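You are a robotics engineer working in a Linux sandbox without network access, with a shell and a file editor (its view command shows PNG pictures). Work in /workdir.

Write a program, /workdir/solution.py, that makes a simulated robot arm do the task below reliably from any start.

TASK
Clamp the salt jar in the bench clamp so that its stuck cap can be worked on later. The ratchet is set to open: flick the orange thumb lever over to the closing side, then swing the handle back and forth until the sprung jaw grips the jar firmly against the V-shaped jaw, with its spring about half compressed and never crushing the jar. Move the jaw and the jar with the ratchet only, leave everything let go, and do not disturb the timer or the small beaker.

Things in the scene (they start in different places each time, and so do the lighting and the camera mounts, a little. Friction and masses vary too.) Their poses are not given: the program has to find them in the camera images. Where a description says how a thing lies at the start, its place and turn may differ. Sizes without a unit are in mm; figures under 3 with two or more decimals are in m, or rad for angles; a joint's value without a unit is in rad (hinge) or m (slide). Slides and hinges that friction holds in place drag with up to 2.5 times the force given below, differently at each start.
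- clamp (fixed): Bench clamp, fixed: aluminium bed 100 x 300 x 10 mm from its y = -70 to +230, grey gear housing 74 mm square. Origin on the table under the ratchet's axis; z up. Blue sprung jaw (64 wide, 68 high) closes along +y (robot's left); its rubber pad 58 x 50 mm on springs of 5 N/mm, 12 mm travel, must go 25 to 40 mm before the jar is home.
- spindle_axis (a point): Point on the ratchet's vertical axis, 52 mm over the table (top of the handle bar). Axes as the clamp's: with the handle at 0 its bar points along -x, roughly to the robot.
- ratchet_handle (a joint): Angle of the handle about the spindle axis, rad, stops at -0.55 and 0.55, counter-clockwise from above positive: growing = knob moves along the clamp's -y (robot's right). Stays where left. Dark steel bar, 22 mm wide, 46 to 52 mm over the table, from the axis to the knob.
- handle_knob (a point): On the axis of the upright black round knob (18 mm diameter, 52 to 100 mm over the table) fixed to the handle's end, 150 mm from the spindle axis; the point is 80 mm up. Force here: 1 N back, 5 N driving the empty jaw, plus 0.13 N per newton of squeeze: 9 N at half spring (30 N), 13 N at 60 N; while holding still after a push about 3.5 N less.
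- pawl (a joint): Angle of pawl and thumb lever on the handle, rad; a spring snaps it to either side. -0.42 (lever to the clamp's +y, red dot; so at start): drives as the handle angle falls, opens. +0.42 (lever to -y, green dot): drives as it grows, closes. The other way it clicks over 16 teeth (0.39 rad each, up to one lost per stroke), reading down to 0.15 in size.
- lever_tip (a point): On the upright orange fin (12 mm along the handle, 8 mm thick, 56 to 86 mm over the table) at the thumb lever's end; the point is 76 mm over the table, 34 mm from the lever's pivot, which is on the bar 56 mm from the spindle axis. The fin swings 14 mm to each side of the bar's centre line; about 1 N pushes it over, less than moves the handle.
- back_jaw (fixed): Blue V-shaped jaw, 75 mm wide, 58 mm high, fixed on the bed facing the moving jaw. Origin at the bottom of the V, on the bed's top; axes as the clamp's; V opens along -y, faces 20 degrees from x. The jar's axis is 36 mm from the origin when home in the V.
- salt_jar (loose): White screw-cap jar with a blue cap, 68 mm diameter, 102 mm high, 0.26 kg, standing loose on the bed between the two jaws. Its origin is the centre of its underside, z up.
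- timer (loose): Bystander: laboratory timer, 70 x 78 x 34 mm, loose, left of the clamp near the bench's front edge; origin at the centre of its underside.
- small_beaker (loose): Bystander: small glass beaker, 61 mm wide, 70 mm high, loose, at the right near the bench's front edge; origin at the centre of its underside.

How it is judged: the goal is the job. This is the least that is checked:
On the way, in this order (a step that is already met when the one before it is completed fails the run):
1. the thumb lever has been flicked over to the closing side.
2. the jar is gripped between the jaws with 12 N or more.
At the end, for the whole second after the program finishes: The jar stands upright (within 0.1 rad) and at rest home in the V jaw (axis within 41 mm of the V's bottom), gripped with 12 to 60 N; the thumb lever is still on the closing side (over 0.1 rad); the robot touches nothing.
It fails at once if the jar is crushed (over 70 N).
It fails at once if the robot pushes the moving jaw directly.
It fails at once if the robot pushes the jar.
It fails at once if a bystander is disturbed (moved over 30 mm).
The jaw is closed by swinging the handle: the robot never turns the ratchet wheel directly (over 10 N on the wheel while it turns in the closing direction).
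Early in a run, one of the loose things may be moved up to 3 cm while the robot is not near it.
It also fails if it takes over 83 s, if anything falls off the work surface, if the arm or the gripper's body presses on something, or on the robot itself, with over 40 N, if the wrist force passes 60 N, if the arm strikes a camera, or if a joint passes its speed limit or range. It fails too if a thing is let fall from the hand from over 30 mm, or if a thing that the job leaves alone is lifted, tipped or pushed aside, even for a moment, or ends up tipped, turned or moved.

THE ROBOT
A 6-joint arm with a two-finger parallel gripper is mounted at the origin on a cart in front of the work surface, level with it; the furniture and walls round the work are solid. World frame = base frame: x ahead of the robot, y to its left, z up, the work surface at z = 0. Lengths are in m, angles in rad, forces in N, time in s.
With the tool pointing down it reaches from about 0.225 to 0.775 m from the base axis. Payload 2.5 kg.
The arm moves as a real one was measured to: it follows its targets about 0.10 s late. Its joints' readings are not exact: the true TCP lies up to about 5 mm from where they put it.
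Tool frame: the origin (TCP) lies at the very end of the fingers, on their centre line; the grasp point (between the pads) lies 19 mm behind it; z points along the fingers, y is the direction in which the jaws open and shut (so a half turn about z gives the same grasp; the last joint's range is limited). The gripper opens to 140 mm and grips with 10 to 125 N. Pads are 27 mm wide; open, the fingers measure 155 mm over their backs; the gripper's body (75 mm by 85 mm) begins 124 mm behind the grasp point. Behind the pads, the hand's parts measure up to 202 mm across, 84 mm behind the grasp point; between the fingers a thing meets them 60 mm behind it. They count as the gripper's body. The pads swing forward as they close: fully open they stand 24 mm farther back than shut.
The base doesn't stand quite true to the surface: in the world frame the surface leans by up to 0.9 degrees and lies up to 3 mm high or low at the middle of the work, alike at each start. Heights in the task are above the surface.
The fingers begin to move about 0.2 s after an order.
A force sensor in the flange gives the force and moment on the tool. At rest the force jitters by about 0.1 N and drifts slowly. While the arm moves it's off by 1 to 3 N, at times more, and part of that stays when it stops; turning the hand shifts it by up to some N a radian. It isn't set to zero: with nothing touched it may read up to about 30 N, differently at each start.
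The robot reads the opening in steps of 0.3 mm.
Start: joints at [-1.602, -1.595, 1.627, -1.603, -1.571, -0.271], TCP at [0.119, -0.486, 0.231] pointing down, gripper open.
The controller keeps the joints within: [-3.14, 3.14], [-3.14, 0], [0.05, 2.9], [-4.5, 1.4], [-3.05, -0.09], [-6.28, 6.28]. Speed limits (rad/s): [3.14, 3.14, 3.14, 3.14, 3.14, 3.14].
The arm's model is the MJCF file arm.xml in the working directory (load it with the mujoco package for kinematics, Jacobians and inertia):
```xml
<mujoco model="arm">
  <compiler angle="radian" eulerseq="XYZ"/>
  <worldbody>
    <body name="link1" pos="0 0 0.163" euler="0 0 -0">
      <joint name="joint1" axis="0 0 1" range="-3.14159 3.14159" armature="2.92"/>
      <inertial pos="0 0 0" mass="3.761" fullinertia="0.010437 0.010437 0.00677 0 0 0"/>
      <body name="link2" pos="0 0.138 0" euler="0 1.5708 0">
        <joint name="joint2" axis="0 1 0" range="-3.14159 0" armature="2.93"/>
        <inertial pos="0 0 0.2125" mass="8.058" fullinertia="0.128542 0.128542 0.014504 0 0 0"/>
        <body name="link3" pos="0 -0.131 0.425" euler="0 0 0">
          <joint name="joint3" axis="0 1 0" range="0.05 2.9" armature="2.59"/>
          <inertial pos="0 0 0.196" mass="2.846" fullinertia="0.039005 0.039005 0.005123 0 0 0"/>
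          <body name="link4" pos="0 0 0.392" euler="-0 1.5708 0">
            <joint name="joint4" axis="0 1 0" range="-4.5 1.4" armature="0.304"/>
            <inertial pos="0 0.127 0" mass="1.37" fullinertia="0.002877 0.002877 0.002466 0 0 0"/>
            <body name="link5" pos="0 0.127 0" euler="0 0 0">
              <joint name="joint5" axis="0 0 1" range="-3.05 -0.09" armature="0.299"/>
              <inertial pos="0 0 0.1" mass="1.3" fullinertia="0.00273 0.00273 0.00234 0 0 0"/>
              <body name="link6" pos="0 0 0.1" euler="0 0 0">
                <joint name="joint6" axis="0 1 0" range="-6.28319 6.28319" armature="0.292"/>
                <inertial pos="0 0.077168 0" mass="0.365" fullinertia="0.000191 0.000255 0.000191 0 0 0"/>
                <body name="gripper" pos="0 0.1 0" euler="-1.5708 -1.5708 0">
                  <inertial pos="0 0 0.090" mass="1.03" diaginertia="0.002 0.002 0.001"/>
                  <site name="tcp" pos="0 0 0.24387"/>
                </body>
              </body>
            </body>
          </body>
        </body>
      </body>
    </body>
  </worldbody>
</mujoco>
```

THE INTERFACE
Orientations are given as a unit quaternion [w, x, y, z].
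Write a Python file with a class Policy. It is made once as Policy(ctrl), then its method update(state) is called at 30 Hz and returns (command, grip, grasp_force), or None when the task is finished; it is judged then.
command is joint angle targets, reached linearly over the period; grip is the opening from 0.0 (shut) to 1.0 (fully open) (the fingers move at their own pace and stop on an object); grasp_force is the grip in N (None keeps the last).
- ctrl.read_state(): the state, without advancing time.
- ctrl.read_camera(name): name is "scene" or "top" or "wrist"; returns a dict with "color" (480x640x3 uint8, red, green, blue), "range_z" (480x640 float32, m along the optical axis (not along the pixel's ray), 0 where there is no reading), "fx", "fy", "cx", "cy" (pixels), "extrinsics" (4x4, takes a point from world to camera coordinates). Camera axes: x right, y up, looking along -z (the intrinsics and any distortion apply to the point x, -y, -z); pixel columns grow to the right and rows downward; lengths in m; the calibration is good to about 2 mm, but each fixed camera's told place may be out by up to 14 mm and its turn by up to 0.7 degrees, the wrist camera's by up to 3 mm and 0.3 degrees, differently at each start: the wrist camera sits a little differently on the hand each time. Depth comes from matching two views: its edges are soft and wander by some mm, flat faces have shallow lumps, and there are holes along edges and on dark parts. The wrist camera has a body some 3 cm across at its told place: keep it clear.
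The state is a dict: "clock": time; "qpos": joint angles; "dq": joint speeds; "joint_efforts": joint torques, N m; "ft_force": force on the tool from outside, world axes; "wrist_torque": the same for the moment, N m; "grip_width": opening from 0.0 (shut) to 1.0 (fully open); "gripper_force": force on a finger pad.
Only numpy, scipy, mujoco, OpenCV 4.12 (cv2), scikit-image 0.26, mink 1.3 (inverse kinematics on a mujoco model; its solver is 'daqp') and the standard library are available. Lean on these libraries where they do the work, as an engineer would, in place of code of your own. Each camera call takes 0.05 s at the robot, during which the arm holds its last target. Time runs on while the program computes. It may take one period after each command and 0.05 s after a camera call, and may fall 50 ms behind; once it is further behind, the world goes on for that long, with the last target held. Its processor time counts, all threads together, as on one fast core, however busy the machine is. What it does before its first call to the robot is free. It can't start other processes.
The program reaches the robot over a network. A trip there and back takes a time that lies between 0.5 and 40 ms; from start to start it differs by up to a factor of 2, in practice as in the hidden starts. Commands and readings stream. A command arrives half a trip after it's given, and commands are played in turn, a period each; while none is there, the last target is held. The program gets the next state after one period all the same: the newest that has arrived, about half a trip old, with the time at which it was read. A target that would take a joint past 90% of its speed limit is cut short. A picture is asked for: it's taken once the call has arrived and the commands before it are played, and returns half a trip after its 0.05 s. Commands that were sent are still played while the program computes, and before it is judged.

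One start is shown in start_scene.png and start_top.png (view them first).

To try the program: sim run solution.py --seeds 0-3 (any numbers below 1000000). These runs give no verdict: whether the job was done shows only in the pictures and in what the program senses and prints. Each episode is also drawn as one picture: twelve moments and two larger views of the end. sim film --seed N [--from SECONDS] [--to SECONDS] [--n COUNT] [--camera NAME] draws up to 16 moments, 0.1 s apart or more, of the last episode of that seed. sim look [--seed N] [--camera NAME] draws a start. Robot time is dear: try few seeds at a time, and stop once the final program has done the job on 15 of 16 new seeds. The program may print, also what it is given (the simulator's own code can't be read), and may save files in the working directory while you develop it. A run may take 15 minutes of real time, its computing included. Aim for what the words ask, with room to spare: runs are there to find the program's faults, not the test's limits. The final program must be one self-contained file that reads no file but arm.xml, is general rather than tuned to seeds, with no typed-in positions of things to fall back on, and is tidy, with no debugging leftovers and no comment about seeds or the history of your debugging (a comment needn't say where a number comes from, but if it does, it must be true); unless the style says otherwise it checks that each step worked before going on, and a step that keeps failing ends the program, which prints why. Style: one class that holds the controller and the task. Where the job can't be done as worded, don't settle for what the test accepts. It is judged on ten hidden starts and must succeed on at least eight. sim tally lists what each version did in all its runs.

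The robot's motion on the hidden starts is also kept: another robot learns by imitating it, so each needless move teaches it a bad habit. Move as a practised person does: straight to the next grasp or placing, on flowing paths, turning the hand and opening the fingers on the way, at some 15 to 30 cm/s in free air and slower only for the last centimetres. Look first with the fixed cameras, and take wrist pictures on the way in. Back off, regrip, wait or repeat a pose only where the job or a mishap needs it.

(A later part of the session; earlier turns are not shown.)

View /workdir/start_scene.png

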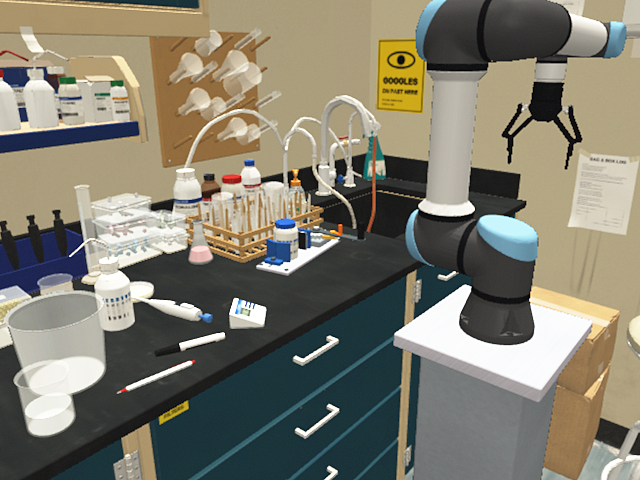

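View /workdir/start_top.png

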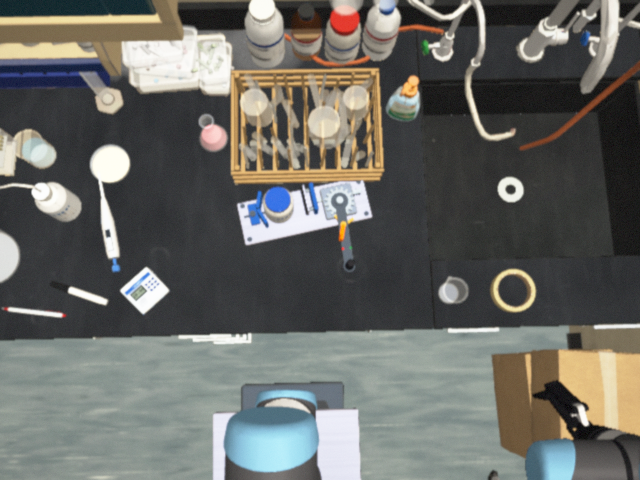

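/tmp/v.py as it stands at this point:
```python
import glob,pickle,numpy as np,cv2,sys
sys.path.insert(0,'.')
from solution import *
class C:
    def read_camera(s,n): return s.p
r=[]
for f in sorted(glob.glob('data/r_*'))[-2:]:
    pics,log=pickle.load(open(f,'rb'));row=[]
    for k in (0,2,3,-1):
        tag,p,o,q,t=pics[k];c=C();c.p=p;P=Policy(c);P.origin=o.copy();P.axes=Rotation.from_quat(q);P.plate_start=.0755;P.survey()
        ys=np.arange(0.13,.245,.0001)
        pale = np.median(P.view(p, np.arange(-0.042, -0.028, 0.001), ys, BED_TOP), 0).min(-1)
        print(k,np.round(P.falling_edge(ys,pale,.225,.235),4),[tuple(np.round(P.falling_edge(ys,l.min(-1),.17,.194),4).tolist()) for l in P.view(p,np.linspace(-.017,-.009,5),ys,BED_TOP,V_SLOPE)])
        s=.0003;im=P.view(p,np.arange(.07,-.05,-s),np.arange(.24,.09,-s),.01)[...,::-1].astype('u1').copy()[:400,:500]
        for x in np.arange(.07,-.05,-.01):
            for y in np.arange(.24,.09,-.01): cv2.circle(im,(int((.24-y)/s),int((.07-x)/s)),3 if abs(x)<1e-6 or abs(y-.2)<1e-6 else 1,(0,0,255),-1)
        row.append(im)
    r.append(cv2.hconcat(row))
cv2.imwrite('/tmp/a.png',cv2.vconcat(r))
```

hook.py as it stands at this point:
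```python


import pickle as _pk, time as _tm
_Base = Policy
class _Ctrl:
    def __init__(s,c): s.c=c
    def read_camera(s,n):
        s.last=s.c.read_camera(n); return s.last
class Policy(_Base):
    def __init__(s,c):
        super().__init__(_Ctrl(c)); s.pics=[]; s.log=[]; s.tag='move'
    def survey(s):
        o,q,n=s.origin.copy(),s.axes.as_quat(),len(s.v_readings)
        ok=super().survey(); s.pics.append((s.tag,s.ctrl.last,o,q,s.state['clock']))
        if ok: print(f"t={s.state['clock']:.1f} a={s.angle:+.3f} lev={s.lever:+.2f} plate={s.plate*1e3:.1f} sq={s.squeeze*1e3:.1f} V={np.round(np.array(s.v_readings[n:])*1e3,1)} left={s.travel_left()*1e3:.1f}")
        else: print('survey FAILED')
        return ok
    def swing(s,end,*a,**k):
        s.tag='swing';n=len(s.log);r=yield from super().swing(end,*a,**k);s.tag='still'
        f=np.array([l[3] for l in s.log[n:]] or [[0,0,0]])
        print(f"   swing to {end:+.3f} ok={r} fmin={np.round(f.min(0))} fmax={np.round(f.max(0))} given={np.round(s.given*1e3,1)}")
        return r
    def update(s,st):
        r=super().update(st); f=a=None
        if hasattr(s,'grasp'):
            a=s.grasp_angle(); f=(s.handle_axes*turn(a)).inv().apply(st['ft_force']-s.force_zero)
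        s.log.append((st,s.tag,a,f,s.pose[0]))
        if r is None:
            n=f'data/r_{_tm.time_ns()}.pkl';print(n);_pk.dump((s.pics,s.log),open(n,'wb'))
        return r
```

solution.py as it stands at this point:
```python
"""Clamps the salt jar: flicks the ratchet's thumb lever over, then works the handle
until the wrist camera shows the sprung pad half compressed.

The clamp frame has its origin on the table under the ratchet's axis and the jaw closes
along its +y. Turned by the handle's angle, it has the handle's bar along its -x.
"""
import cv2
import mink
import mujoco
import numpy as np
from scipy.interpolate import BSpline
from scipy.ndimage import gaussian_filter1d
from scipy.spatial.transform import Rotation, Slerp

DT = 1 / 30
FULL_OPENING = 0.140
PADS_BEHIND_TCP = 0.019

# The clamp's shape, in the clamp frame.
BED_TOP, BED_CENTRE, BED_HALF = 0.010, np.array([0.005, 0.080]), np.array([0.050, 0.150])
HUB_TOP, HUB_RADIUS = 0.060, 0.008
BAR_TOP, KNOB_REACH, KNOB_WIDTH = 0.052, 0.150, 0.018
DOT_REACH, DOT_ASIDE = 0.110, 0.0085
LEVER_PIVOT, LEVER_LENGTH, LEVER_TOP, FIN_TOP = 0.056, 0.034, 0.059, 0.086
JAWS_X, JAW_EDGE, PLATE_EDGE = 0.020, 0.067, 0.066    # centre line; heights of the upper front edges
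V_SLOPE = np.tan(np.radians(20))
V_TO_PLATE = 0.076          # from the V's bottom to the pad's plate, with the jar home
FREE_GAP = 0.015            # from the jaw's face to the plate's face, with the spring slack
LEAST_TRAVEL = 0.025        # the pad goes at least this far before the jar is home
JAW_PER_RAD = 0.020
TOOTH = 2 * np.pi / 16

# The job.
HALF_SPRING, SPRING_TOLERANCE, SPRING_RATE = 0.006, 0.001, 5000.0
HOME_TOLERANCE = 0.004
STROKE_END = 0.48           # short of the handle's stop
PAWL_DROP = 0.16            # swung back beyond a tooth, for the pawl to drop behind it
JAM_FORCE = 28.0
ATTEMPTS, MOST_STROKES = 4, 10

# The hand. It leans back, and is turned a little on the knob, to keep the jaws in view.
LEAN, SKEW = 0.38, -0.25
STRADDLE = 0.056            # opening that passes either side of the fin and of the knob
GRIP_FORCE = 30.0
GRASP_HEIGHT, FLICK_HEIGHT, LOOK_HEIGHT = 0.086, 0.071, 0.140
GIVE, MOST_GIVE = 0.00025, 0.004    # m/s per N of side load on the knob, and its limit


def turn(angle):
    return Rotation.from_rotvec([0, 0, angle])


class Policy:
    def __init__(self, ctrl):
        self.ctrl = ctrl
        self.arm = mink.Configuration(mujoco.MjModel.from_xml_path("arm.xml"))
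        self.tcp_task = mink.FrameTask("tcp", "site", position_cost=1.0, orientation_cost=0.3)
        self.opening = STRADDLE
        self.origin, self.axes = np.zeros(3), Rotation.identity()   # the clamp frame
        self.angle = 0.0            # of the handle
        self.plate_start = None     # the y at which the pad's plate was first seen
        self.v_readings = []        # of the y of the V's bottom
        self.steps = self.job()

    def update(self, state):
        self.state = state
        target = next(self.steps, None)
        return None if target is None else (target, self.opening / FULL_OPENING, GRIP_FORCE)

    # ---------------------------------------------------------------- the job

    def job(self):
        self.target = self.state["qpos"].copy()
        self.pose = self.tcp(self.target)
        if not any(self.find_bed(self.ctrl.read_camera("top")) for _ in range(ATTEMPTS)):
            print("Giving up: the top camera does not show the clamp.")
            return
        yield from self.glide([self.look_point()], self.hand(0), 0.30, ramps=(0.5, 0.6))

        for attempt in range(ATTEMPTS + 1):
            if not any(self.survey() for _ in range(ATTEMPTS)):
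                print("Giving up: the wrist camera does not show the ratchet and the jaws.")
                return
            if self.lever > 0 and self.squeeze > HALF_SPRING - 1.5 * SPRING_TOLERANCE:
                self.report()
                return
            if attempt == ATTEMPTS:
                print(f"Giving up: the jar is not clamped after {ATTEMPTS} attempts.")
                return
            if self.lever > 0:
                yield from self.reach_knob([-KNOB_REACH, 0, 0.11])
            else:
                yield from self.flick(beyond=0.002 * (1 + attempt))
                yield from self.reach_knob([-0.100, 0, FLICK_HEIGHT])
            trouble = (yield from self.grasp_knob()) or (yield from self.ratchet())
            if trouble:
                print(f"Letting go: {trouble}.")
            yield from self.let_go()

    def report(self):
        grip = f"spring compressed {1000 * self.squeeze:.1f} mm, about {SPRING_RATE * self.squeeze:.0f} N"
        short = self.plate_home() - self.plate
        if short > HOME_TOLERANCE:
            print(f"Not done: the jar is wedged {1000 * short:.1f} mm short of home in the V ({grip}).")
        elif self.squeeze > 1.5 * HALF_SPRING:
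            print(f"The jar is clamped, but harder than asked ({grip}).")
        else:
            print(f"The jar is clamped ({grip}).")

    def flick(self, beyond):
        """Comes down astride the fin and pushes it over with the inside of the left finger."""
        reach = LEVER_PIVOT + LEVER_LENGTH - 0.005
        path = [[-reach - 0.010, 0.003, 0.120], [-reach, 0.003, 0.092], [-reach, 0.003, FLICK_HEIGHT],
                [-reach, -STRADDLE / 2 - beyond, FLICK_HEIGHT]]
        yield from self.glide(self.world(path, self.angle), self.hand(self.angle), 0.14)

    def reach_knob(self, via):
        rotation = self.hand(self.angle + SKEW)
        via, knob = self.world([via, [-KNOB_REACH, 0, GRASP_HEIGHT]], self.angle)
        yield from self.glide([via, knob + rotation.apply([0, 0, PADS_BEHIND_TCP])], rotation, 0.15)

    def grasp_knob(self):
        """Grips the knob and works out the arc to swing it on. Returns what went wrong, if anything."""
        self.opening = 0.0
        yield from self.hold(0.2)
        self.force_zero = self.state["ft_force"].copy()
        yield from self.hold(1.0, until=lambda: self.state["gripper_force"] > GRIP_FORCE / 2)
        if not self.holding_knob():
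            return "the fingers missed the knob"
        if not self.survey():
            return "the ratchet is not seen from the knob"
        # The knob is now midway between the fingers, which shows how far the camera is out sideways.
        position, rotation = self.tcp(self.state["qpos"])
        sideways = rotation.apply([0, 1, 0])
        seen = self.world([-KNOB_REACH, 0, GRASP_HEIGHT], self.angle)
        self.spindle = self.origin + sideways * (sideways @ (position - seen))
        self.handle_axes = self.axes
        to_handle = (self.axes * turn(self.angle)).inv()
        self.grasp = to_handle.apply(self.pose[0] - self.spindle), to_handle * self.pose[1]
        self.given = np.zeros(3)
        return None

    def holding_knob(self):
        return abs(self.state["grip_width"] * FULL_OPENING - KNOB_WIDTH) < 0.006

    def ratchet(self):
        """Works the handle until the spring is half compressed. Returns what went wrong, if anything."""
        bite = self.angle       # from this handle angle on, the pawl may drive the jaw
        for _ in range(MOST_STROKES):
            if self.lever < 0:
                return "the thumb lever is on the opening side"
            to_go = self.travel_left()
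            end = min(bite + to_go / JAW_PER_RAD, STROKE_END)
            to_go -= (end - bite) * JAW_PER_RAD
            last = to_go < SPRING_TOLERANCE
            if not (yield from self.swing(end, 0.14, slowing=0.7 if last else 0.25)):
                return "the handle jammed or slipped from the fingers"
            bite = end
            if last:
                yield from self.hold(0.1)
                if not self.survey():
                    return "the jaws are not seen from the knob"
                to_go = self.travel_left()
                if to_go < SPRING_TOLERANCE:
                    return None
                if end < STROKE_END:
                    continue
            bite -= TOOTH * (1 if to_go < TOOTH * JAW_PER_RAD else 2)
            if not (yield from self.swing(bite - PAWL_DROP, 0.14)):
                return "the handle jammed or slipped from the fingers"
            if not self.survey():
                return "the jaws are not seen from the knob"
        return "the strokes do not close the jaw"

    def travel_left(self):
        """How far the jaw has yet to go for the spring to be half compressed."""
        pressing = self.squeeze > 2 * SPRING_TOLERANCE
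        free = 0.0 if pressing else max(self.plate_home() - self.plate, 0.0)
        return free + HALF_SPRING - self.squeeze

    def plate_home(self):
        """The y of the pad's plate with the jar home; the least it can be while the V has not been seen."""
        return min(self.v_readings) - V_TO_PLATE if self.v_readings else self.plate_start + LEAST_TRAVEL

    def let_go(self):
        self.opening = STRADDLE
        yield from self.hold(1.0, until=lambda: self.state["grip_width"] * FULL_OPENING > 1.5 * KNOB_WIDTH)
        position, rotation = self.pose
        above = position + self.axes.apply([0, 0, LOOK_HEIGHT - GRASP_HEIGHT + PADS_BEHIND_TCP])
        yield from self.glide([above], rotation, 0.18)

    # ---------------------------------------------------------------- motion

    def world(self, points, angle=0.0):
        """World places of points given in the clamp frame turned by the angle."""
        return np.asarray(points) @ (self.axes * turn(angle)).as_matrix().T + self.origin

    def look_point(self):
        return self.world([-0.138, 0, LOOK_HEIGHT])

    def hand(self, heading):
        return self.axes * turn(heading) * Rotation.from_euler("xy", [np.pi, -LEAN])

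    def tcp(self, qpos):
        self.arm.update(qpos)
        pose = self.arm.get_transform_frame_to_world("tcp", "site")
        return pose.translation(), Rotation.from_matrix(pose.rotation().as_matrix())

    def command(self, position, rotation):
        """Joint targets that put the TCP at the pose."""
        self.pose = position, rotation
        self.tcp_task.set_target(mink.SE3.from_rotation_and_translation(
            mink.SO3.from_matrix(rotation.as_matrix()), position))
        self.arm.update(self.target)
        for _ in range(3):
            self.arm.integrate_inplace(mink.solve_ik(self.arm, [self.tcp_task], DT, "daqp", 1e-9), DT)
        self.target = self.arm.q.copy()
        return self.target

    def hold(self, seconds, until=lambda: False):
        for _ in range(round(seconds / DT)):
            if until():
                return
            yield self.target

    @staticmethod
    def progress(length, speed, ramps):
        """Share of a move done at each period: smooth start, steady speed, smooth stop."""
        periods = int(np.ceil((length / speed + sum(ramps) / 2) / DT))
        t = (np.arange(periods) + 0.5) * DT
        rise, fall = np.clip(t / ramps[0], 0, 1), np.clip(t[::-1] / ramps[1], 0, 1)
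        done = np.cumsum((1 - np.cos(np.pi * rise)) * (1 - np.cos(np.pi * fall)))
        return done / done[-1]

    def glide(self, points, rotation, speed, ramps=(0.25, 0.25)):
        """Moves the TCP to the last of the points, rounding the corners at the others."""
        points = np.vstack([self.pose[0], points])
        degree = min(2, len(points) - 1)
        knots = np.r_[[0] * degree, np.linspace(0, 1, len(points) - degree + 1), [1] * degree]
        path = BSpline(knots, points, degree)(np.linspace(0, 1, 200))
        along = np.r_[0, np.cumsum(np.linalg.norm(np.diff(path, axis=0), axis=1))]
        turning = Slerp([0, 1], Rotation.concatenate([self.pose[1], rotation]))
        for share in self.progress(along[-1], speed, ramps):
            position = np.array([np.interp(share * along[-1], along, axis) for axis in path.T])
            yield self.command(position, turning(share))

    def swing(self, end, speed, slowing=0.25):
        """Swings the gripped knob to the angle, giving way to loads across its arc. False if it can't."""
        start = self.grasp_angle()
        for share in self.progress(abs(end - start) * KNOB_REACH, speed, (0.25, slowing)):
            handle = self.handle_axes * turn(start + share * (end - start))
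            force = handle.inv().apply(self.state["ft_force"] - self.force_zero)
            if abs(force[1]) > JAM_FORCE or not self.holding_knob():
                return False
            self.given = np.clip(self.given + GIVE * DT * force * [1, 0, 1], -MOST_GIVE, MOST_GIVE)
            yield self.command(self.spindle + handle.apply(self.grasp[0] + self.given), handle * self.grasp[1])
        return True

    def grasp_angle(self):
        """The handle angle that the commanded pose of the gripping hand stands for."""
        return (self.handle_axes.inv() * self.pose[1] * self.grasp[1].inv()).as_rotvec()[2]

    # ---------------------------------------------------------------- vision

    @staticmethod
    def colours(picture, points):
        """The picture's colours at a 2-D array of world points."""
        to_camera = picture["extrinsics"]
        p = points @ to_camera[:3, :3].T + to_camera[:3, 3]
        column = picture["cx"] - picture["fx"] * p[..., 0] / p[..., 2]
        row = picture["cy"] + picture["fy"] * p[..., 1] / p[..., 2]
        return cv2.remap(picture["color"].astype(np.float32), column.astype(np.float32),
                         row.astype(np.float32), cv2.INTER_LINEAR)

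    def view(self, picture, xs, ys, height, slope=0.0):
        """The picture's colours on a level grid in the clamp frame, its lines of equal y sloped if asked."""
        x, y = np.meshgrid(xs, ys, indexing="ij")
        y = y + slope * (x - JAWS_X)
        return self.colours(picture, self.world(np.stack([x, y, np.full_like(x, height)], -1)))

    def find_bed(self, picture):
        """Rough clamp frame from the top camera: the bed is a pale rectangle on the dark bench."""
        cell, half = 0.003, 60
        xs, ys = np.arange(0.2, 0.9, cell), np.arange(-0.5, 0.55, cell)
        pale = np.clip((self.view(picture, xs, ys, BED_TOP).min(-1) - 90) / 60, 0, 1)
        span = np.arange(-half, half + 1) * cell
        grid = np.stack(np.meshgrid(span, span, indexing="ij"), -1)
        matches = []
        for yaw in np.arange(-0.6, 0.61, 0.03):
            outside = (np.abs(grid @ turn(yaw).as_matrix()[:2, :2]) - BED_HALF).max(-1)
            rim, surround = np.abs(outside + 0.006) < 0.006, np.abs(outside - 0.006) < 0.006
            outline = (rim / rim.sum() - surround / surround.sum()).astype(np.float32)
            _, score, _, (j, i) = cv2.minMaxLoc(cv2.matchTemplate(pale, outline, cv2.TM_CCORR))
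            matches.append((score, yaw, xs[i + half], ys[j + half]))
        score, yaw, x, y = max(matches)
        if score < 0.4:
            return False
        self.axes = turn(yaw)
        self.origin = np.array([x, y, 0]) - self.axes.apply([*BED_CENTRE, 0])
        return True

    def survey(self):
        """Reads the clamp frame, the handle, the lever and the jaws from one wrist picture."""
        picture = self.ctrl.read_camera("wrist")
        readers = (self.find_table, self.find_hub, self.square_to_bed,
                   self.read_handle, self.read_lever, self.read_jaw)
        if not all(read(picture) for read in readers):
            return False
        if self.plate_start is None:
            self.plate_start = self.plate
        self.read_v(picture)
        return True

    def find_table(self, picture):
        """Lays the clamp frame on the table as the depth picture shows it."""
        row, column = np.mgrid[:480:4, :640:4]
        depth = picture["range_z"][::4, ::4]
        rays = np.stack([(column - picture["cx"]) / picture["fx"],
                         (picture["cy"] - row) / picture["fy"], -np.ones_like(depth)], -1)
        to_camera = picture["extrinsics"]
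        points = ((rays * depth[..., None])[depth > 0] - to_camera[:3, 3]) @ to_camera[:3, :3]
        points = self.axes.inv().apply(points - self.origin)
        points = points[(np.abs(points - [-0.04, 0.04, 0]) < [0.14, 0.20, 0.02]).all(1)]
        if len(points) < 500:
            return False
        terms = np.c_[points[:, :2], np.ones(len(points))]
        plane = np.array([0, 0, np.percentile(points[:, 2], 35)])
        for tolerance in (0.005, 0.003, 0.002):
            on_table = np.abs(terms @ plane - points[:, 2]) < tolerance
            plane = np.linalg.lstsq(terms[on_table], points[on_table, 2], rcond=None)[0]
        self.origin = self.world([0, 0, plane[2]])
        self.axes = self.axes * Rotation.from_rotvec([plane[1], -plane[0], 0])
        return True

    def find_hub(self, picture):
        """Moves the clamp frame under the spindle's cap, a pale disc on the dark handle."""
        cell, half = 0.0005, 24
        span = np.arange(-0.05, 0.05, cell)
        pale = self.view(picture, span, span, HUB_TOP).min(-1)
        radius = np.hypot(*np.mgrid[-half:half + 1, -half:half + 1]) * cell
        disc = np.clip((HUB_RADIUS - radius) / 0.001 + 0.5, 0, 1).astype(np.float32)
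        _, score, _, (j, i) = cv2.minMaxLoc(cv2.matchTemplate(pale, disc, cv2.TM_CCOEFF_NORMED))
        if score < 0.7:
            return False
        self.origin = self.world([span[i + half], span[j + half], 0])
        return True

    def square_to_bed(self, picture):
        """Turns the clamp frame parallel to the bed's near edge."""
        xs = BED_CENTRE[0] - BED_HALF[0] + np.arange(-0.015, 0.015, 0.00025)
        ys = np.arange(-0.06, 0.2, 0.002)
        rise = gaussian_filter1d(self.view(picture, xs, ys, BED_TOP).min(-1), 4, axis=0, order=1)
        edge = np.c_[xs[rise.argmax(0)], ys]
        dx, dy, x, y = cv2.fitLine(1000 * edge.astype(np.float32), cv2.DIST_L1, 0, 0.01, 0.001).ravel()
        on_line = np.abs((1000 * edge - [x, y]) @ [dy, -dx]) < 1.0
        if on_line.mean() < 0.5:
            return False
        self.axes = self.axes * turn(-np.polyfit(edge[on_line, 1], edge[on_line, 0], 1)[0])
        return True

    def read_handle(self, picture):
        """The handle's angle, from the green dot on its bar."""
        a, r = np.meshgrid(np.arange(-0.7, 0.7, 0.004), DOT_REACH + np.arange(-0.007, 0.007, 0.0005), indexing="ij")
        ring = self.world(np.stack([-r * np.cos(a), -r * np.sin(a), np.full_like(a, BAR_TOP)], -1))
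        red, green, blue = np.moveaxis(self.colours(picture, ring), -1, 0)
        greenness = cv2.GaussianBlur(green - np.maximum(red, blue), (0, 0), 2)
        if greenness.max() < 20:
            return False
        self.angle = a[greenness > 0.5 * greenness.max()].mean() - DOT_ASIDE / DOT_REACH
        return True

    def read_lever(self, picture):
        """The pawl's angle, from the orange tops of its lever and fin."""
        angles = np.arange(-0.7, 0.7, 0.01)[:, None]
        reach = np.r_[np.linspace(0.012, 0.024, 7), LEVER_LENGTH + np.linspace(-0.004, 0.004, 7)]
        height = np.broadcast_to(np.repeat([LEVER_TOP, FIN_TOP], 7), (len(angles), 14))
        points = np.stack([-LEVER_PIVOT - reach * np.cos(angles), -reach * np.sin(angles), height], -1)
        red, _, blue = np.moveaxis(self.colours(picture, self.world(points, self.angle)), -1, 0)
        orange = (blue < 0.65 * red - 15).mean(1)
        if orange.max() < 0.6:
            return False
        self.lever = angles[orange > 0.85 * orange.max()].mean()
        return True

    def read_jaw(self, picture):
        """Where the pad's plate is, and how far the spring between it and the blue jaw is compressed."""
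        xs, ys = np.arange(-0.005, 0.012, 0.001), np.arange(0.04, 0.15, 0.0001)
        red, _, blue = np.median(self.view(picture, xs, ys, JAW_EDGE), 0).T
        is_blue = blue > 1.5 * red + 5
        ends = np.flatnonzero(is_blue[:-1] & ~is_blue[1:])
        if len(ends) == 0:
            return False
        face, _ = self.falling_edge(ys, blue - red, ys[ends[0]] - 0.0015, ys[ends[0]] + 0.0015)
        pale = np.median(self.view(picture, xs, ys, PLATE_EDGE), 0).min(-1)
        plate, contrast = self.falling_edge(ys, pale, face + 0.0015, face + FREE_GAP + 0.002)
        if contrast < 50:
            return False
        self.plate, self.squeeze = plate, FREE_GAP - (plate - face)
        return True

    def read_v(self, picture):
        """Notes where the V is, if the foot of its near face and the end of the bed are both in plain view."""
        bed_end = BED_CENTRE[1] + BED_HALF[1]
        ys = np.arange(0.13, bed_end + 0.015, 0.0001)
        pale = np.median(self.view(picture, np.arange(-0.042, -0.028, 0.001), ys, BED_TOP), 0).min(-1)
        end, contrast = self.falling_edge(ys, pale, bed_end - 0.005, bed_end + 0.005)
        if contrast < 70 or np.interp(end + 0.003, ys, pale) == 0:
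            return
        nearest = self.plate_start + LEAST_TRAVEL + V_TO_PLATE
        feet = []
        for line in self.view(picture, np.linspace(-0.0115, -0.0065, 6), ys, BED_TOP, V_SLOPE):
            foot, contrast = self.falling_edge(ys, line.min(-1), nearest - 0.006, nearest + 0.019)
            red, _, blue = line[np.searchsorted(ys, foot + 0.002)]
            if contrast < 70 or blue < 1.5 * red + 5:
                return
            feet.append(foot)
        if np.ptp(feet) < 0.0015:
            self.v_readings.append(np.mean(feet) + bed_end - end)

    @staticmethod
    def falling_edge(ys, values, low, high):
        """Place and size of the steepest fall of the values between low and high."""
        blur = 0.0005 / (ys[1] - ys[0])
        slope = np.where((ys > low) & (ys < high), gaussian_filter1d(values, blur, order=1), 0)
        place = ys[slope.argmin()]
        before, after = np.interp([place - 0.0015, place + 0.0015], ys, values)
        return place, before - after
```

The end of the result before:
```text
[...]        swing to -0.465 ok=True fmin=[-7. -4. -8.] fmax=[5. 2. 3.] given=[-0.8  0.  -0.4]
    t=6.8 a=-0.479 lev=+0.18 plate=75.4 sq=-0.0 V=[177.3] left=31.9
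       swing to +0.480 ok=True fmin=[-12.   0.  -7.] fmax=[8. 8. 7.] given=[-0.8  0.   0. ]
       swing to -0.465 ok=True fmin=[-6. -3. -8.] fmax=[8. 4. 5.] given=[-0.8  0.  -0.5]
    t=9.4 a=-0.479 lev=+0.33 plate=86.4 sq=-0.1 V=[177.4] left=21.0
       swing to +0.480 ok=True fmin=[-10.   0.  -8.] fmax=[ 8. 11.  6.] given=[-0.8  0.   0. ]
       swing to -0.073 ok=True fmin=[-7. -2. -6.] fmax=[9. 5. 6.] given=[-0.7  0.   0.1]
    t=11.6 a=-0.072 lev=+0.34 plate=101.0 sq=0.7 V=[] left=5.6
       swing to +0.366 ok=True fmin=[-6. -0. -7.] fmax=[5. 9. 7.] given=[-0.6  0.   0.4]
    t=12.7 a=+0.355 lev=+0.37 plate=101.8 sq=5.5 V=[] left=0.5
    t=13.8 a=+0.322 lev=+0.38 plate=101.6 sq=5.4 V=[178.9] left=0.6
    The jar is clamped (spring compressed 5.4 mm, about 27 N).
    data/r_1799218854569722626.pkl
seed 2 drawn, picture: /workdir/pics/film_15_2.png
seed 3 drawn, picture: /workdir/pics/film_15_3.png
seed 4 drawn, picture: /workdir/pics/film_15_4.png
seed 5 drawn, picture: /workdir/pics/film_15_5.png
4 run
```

```bash
cd /workdir; cat > /tmp/v.py <<'E'
import glob,pickle,numpy as np,cv2,sys
sys.path.insert(0,'.')
from solution import *
class C:
    def read_camera(s,n): return s.p
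for f in sorted(glob.glob('data/r_*')):
    pics,log=pickle.load(open(f,'rb'));out=[]
    for k in range(len(pics)):
        tag,p,o,q,t=pics[k];c=C();c.p=p;P=Policy(c);P.origin=o.copy();P.axes=Rotation.from_quat(q);P.plate_start=.0755;P.survey()
        if k==0:j0=P.plate+P.squeeze
        a,r=np.meshgrid(np.arange(-5*TOOTH,5*TOOTH,TOOTH/16),np.linspace(.029,.033,5),indexing='ij')
        pale=P.colours(p,P.world(np.stack([r*np.cos(a),r*np.sin(a),0*a+.042],-1))).mean(-1)
        w=(pale*np.exp(16j*a)).mean();ph=np.angle(w)/16
        out.append(f"{(ph-(P.plate+P.squeeze-j0)/.02+TOOTH/2)%TOOTH-TOOTH/2:+.3f}({abs(w):.0f})")
    print(*out)
# traces
W=np.full((900,1800,3),255,'u1')
pics,log=pickle.load(open(sorted(glob.glob('data/r_*'))[-2],'rb'))
t=np.array([l[0]['clock'] for l in log]);pos=np.array([P.tcp(l[0]['qpos'])[0] for l in log]);v=np.linalg.norm(np.gradient(pos,t,axis=0),axis=1)
F=np.array([l[3] if l[3] is not None else [0,0,0] for l in log])
def pl(y,c): cv2.polylines(W,[np.c_[t*120,y].astype('i4')],False,c,1,cv2.LINE_AA)
pl(400-v*1000,(0,0,0));pl(400+0*t,(200,200,200));pl(650+0*t,(200,200,200))
for i,c in enumerate([(0,0,255),(0,160,0),(255,0,0)]):pl(650-F[:,i]*15,c)
cv2.imwrite('/tmp/a.png',W)
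# closest clamp: joint values
P=Policy(None);P.target=log[100][0]['qpos'].copy()
for o in ([.50,0,0],[.50,-.18,0],[.63,.1,0]):
  for yaw in (-.3,.3):
    for a in (-.47,.48):
        P.origin=np.array(o);P.axes=turn(yaw);R=P.hand(a+SKEW)
        for _ in range(10): q=P.command(P.world([-.15,0,.086],a)+R.apply([0,0,.019]),R)
        print(o,yaw,a,np.round(q,2))
E
python3 /tmp/v.py
```

View /tmp/a.png

View /workdir/pics/film_15_4.png

```text
-0.002(8) -0.021(11) -0.038(12) -0.034(11) +0.024(10) +0.009(10) +0.013(9) +0.021(11)
+0.010(8) +0.007(7) -0.026(9) -0.024(8) +0.034(9) +0.016(7) +0.037(10) +0.049(11) +0.042(10)
+0.011(11) +0.006(8) -0.030(12) -0.030(10) +0.026(8) +0.047(9) +0.033(9)
-0.000(11) +0.031(10) -0.037(11) -0.022(11) +0.017(11) +0.026(12) +0.040(12)
+0.004(6) +0.002(5) -0.019(10) -0.023(9) +0.041(9) +0.009(6) +0.026(7) +0.040(6)
+0.024(7) +0.039(7) +0.007(9) +0.012(7) +0.022(7) +0.077(8) +0.071(7)
[0.5, 0, 0] -0.3 -0.47 [ 0.21 -1.73  2.29 -2.26 -1.93  1.21]
[0.5, 0, 0] -0.3 0.48 [-0.69 -2.27  2.61 -2.23 -1.35 -0.59]
[0.5, 0, 0] 0.3 -0.47 [-0.26 -2.15  2.59 -2.39 -1.63  0.15]
[0.5, 0, 0] 0.3 0.48 [-0.93 -1.91  2.39 -2.09 -1.19 -1.46]
[0.5, -0.18, 0] -0.3 -0.47 [-0.34 -1.87  2.44 -2.44 -1.81  0.65]
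[0.5, -0.18, 0] -0.3 0.48 [-1.16 -1.98  2.47 -2.24 -1.24 -1.06]
[0.5, -0.18, 0] 0.3 -0.47 [-0.94 -2.11  2.57 -2.36 -1.38 -0.49]
[0.5, -0.18, 0] 0.3 0.48 [-1.18 -1.59  2.11 -2.04 -1.19 -1.72]
[0.63, 0.1, 0] -0.3 -0.47 [-2.39 -3.14  0.7   0.69 -1.29  4.96]
[0.63, 0.1, 0] -0.3 0.48 [-2.67 -3.14  1.35  0.46 -1.47  3.67]
[0.63, 0.1, 0] 0.3 -0.47 [-2.53 -3.14  1.15  0.52 -1.38  4.17]
[0.63, 0.1, 0] 0.3 0.48 [-3.   -3.14  1.11  0.66 -1.71  2.76]
```

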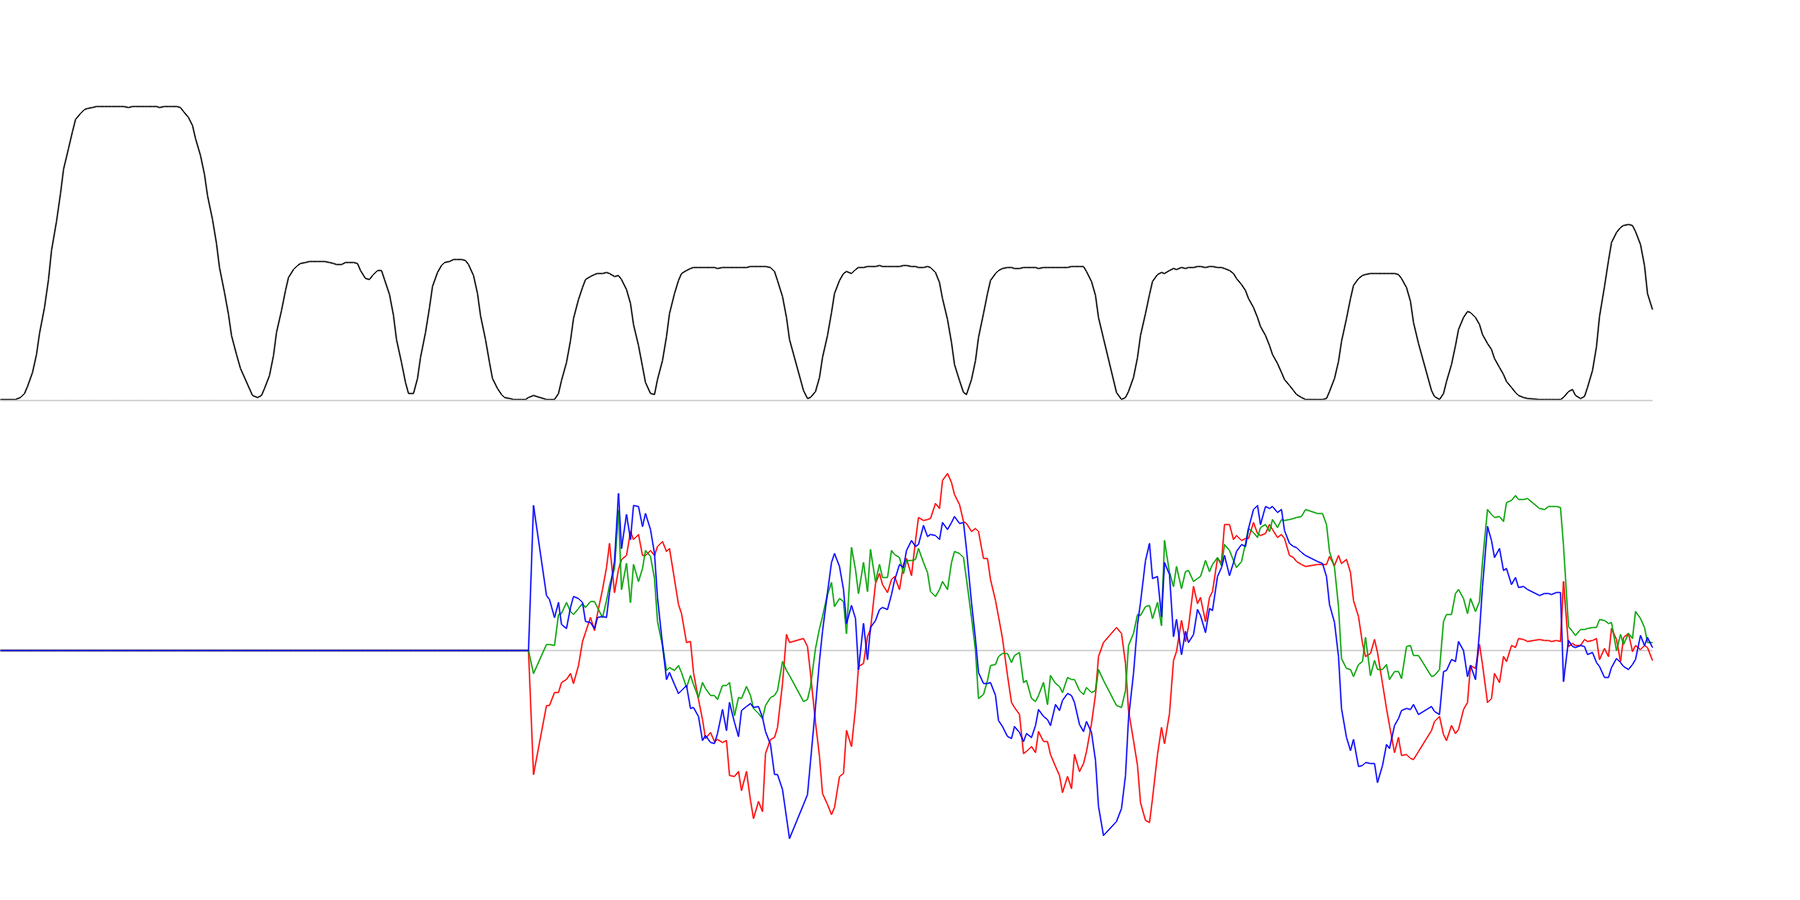

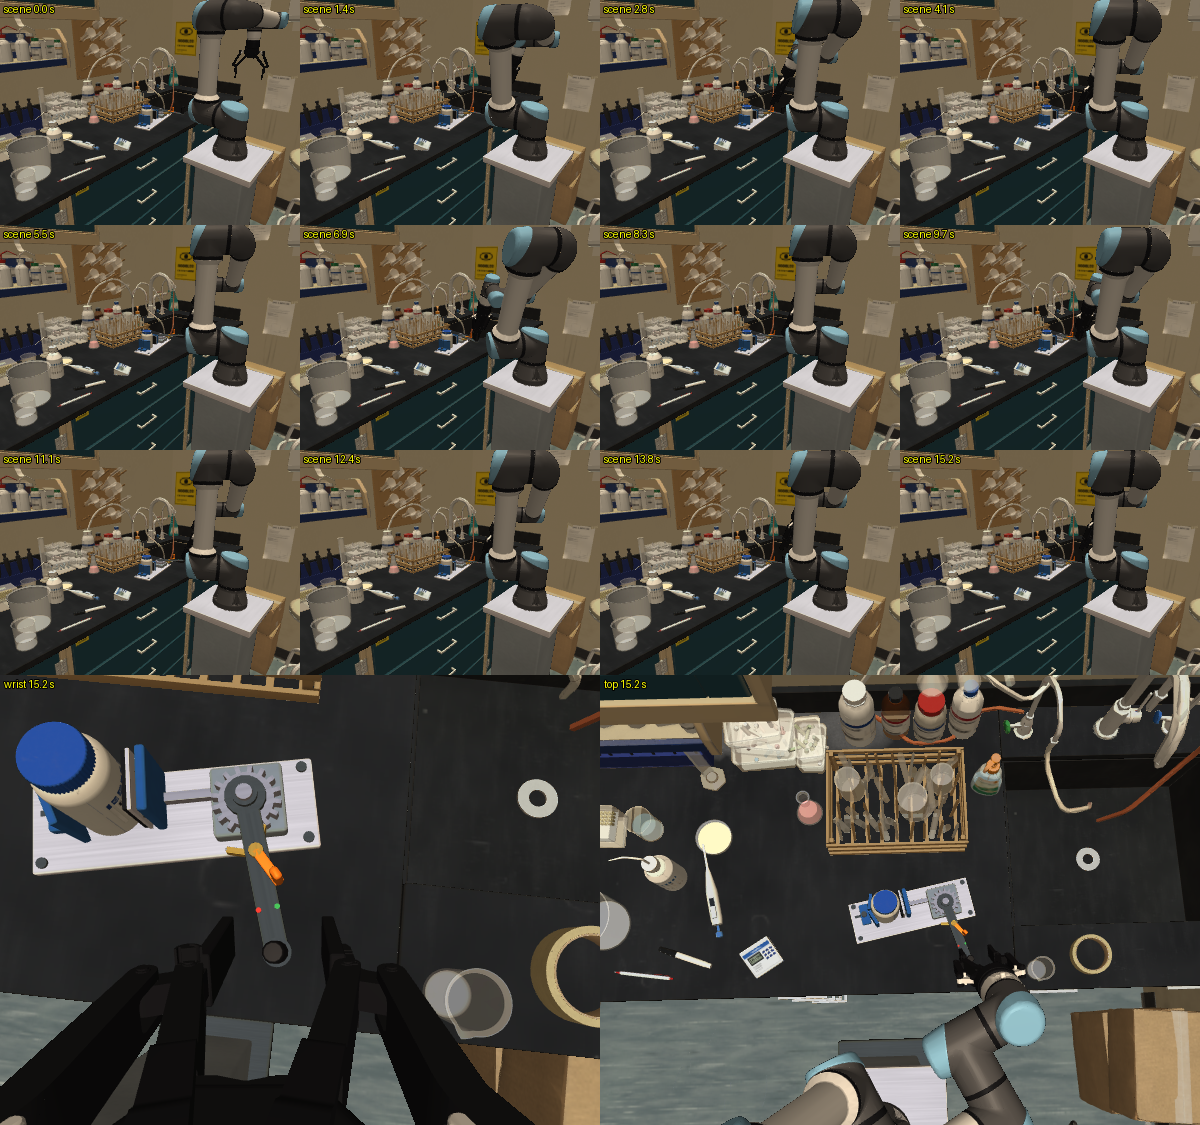

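```bash
cd /workdir; python3 - <<'E'
s=open('solution.py').read()
a=s.index("    def ratchet(self)");b=s.index("    def travel_left")
s=s[:a]+'''    def ratchet(self, bite):
        """Works the handle until the spring is half compressed, given a handle angle at which
        the pawl meets a tooth. Returns what went wrong, if anything."""
        to_go, driving = self.travel_left(), False
        for _ in range(MOST_STROKES):
            if not driving:
                bite = self.next_bite(bite, to_go)
                if self.grasp_angle() > bite - PAWL_DROP:
                    trouble = (yield from self.swing(bite - PAWL_DROP)) or self.check_from_knob()
                    if trouble:
                        return trouble
                    to_go = self.travel_left()
            end = min(bite + to_go / JAW_PER_RAD, STROKE_END)
            to_go -= (end - bite) * JAW_PER_RAD
            last = to_go < AIM_TOLERANCE
            trouble = yield from self.swing(end, slowing=0.7 if last else 0.25)
            if trouble:
                return trouble
            if last:
                yield from self.hold(0.1)
                trouble = self.check_from_knob()
                to_go = self.travel_left()
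                if trouble or to_go < SPRING_TOLERANCE:
                    return trouble
            bite, driving = end, end < STROKE_END
        return "the strokes do not close the jaw"

    @staticmethod
    def next_bite(bite, to_go):
        """The tooth to go back for: the nearer one if that finishes the job, else the farthest in reach."""
        far = STROKE_END - 2 * TOOTH + (bite - STROKE_END) % TOOTH
        near = far + TOOTH
        return near if (STROKE_END - near) * JAW_PER_RAD > to_go else far

    def check_from_knob(self):
        if not self.survey():
            return "the ratchet and the jaws are not seen from the knob"
        return "the thumb lever is on the opening side" if self.lever < 0 else None

'''+s[b:]
s=s.replace('''        if not self.survey():
            return "the ratchet is not seen from the knob"
''','''        trouble = self.check_from_knob()
        if trouble:
            return trouble
''')
s=s.replace("(yield from self.ratchet())","(yield from self.ratchet(self.tooth + BITE_FROM_TOOTH))")
s=s.replace('''            if self.lever > 0:
                yield from self.reach''','''            bite = self.tooth + BITE_FROM_TOOTH
            if self.lever > 0:
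                yield from self.reach''').replace("self.ratchet(self.tooth + BITE_FROM_TOOTH)","self.ratchet(bite)")
s=s.replace("HALF_SPRING - 1.5 * SPRING_TOLERANCE","HALF_SPRING - SPRING_TOLERANCE - SPRING_BACK")
s=s.replace("self.squeeze > 2 * SPRING_TOLERANCE","self.squeeze > SPRING_TOLERANCE")
s=s.replace("HALF_SPRING, SPRING_TOLERANCE, SPRING_RATE = 0.006, 0.001, 5000.0\n","""HALF_SPRING, SPRING_RATE = 0.006, 5000.0
AIM_TOLERANCE = 0.0006      # jaw travel not worth planning another stroke for
SPRING_TOLERANCE = 0.0015   # measured shortfall that still counts as half compressed
SPRING_BACK = 0.0005        # allowed for on letting go
""")
s=s.replace("V_TO_PLATE = 0.076 ","V_TO_PLATE = 0.0758")
s=s.replace("TOOTH = 2 * np.pi / 16\n","""TEETH, TEETH_TOP, TEETH_RADIUS = 16, 0.042, 0.031
TOOTH = 2 * np.pi / TEETH
BITE_FROM_TOOTH = -0.075    # the handle's angle, less a tooth's, when the closing pawl meets a tooth
""")
s=s.replace('''    def swing(self, end, speed, slowing=0.25):
        """Swings the gripped knob to the angle, giving way to loads across its arc. False if it can't."""''','''    def swing(self, end, slowing=0.25):
        """Swings the gripped knob to the angle, giving way to loads across its arc.
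        Returns what went wrong, if anything."""''')
s=s.replace("KNOB_REACH, speed, (0.25","KNOB_REACH, 0.15, (0.25")
s=s.replace('''            if abs(force[1]) > JAM_FORCE or not self.holding_knob():
                return False
''','''            if abs(force[1]) > JAM_FORCE:
                return "the handle is jammed"
            if not self.holding_knob():
                return "the knob has slipped from the fingers"
''').replace('''handle * self.grasp[1])
        return True''','''handle * self.grasp[1])
        return None''')
s=s.replace("        self.read_v(picture)\n","        self.read_wheel(picture)\n        self.read_v(picture)\n")
s=s.replace('''    def read_jaw(self''','''    def read_wheel(self, picture):
        """The angle of a tooth, from the ripple in brightness round the side away from the handle."""
        a, r = np.meshgrid(np.arange(-5, 5, 1 / 16) * TOOTH, TEETH_RADIUS + np.linspace(-0.002, 0.002, 5))
        ring = self.world(np.stack([r * np.cos(a), r * np.sin(a), np.full_like(a, TEETH_TOP)], -1))
        self.tooth = np.angle(np.mean(self.colours(picture, ring).mean(-1) * np.exp(1j * TEETH * a))) / TEETH

    def read_jaw(self''')
s=s.replace("self.hand(self.angle), 0.14)","self.hand(self.angle), 0.15)")
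s=s.replace('''    def look_point(self):
        return self.world([-0.138, 0, LOOK_HEIGHT])

''','').replace("[self.look_point()]","[self.world([-LOOK_REACH, 0, LOOK_HEIGHT])]")
s=s.replace("GRASP_HEIGHT, FLICK_HEIGHT, LOOK_HEIGHT = 0.086, 0.071, 0.140\n","GRASP_HEIGHT, FLICK_HEIGHT = 0.086, 0.071\nLOOK_REACH, LOOK_HEIGHT = 0.138, 0.140\n")
open('solution.py','w').write(s)
s=open('hook.py').read().replace("left={s.trav","tooth={s.tooth:+.3f} left={s.trav")
open('hook.py','w').write(s)
E
cat solution.py hook.py > dev.py; sim run dev.py --seeds 6-9
```

```text
seed 6: ran (13.84 s)
  peaks (forces smoothed over 0.04 s; joint_speed as a share of its limit): {'wrist_N': 12.44, 'joint_speed': 0.54}
  printed:
    t=2.4 a=-0.442 lev=-0.13 plate=75.0 sq=0.1 V=[187.6] tooth=+0.011 left=42.7
    t=4.8 a=-0.437 lev=+0.18 plate=75.1 sq=0.1 V=[186.9] tooth=-0.029 left=41.9
       swing to +0.480 ok=None fmin=[-12.  -1.  -4.] fmax=[ 4.  9. 14.] given=[0.  0.  0.7]
       swing to -0.465 ok=None fmin=[-5. -4. -5.] fmax=[8. 6. 4.] given=[0.  0.  0.5]
    t=7.3 a=-0.450 lev=+0.37 plate=86.0 sq=-0.0 V=[186.9] tooth=+0.133 left=31.1
       swing to +0.480 ok=None fmin=[-6. -2. -3.] fmax=[4. 8. 5.] given=[0.  0.  0.8]
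       swing to -0.465 ok=None fmin=[-6. -5. -5.] fmax=[7. 6. 3.] given=[0.  0.  0.5]
    t=9.8 a=-0.450 lev=+0.37 plate=101.6 sq=-0.0 V=[186.9] tooth=+0.126 left=15.5
       swing to +0.470 ok=None fmin=[-3. -2. -4.] fmax=[4. 9. 7.] given=[0.1 0.  1.1]
    t=11.4 a=+0.458 lev=+0.37 plate=110.3 sq=6.4 V=[] tooth=+0.160 left=-0.4
    t=12.4 a=+0.428 lev=+0.39 plate=110.4 sq=6.1 V=[188.4] tooth=+0.165 left=-0.1
    The jar is clamped (spring compressed 6.1 mm, about 30 N).
    data/r_1799218978020853138.pkl
seed 7: ran (15.27 s)
  peaks (forces smoothed over 0.04 s; joint_speed as a share of its limit): {'wrist_N': 13.17, 'joint_speed': 0.54}
  printed:
    t=2.7 a=-0.223 lev=-0.32 plate=75.8 sq=-0.0 V=[191.2] tooth=+0.016 left=45.6
    t=5.0 a=-0.225 lev=+0.35 plate=75.6 sq=-0.1 V=[190.9] tooth=-0.014 left=45.6
       swing to +0.480 ok=None fmin=[-11.  -1.  -4.] fmax=[ 9.  8. 12.] given=[ 0.3  0.  -0. ]
       swing to -0.465 ok=None fmin=[-10.  -5.  -3.] fmax=[10.  6.  8.] given=[-0.3  0.   0.4]
    t=7.3 a=-0.454 lev=+0.35 plate=86.9 sq=-0.0 V=[190.5] tooth=+0.137 left=33.8
       swing to +0.480 ok=None fmin=[-1. -2. -5.] fmax=[8. 8. 1.] given=[ 0.3  0.  -0. ]
       swing to -0.465 ok=None fmin=[-10.  -5.  -3.] fmax=[9. 6. 8.] given=[-0.4  0.   0.4]
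    t=9.7 a=-0.454 lev=+0.35 plate=102.6 sq=-0.0 V=[190.3] tooth=+0.131 left=17.9
       swing to +0.480 ok=None fmin=[-3. -2. -7.] fmax=[10.  8.  2.] given=[ 0.3  0.  -0. ]
       swing to -0.073 ok=None fmin=[-9. -4. -6.] fmax=[10.  8.  6.] given=[0.2 0.  0.3]
    t=11.8 a=-0.054 lev=+0.36 plate=114.3 sq=3.2 V=[] tooth=+0.160 left=2.8
       swing to +0.227 ok=None fmin=[-3. -2. -6.] fmax=[ 3. 10.  2.] given=[0.3 0.  0.1]
    t=12.8 a=+0.227 lev=+0.37 plate=114.4 sq=5.8 V=[] tooth=-0.069 left=0.2
    t=13.9 a=+0.191 lev=+0.38 plate=114.7 sq=5.7 V=[191.5] tooth=-0.076 left=0.3
    The jar is clamped (spring compressed 5.7 mm, about 28 N).
    data/r_1799218979291881562.pkl
seed 8: ran (13.8 s)
  peaks (forces smoothed over 0.04 s; joint_speed as a share of its limit): {'wrist_N': 21.29, 'joint_speed': 0.54}
  printed:
    t=2.8 a=-0.284 lev=-0.10 plate=75.7 sq=-0.2 V=[183.8] tooth=+0.008 left=38.5
    t=5.2 a=-0.292 lev=+0.27 plate=75.6 sq=-0.1 V=[183.3] tooth=-0.010 left=38.0
       swing to +0.480 ok=None fmin=[-6. -1. -5.] fmax=[13.  7.  7.] given=[1.1 0.  0. ]
       swing to -0.465 ok=None fmin=[-15.  -5.  -6.] fmax=[16.  6. 13.] given=[0.1 0.  0.9]
    t=7.5 a=-0.448 lev=+0.36 plate=86.5 sq=-0.0 V=[183.1] tooth=+0.145 left=26.8
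       swing to +0.480 ok=None fmin=[-6. -3. -8.] fmax=[13.  8.  4.] given=[1.2 0.  0.1]
       swing to -0.465 ok=None fmin=[-16.  -6.  -4.] fmax=[14.  6. 12.] given=[0.1 0.  1. ]
    t=10.0 a=-0.448 lev=+0.36 plate=102.2 sq=-0.1 V=[183.1] tooth=+0.143 left=11.2
       swing to +0.253 ok=None fmin=[-4. -3. -9.] fmax=[ 7. 10.  4.] given=[0.9 0.  0.1]
    t=11.4 a=+0.250 lev=+0.37 plate=107.7 sq=5.3 V=[] tooth=-0.061 left=0.7
    t=12.4 a=+0.217 lev=+0.38 plate=108.0 sq=5.2 V=[184.3] tooth=-0.060 left=0.8
    The jar is clamped (spring compressed 5.2 mm, about 26 N).
    data/r_1799218978399233915.pkl
seed 9: ran (19.67 s)
  peaks (forces smoothed over 0.04 s; joint_speed as a share of its limit): {'wrist_N': 13.73, 'joint_speed': 0.52}
  printed:
    t=2.4 a=-0.446 lev=-0.29 plate=75.9 sq=-0.2 V=[] tooth=+0.005 left=31.2
    t=4.8 a=-0.449 lev=+0.17 plate=75.6 sq=0.1 V=[] tooth=-0.024 left=31.2
       swing to +0.480 ok=None fmin=[-8. -0. -3.] fmax=[11.  9.  8.] given=[1.1 0.  0.4]
       swing to -0.465 ok=None fmin=[-12.  -3.  -6.] fmax=[10.  9.  6.] given=[0.4 0.  0.8]
    t=7.3 a=-0.449 lev=+0.35 plate=86.8 sq=-0.0 V=[] tooth=+0.142 left=20.1
       swing to +0.480 ok=None fmin=[-4. -2. -5.] fmax=[ 8. 10.  5.] given=[1.2 0.  0.6]
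       swing to -0.073 ok=None fmin=[-10.  -2.  -3.] fmax=[9. 9. 5.] given=[1.1 0.  0.8]
    t=9.4 a=-0.055 lev=+0.36 plate=102.8 sq=-0.1 V=[] tooth=+0.171 left=6.1
       swing to +0.392 ok=None fmin=[-7. -1. -5.] fmax=[ 7. 10.  5.] given=[1.6 0.  0.8]
    t=10.6 a=+0.391 lev=+0.36 plate=108.9 sq=-0.0 V=[] tooth=+0.112 left=6.0
       swing to +0.480 ok=None fmin=[2. 8. 1.] fmax=[ 4. 10.  3.] given=[1.8 0.  1. ]
       swing to -0.073 ok=None fmin=[-13.  -2.  -5.] fmax=[6. 9. 3.] given=[1.3 0.  1. ]
    t=11.8 a=-0.055 lev=+0.36 plate=110.5 sq=-0.0 V=[] tooth=+0.170 left=6.0
       swing to +0.387 ok=None fmin=[-6. -1. -6.] fmax=[ 8. 11.  5.] given=[1.6 0.  0.8]
    survey FAILED
    Letting go: the ratchet and the jaws are not seen from the knob.
    t=14.0 a=+0.367 lev=+0.38 plate=114.6 sq=1.8 V=[] tooth=+0.098 left=4.2
    t=15.3 a=+0.379 lev=+0.36 plate=114.3 sq=1.9 V=[] tooth=+0.096 left=4.1
       swing to -0.137 ok=None fmin=[-5. -6. -7.] fmax=[3. 3. 4.] given=[-0.3  0.  -0.2]
    t=16.2 a=-0.130 lev=+0.36 plate=114.3 sq=1.9 V=[] tooth=+0.064 left=4.1
       swing to +0.228 ok=None fmin=[-8. -4. -8.] fmax=[3. 8. 8.] given=[-0.6  0.  -0. ]
    t=17.2 a=+0.217 lev=+0.36 plate=115.5 sq=5.3 V=[] tooth=-0.092 left=0.7
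    t=18.3 a=+0.190 lev=+0.37 plate=115.4 sq=5.1 V=[] tooth=-0.090 left=0.9
    The jar is clamped (spring compressed 5.1 mm, about 25 N).
    data/r_1799218989095508057.pkl
seed 6 drawn, picture: /workdir/pics/film_19_6.png
seed 7 drawn, picture: /workdir/pics/film_19_7.png
seed 8 drawn, picture: /workdir/pics/film_19_8.png
seed 9 drawn, picture: /workdir/pics/film_19_9.png
4 run
```

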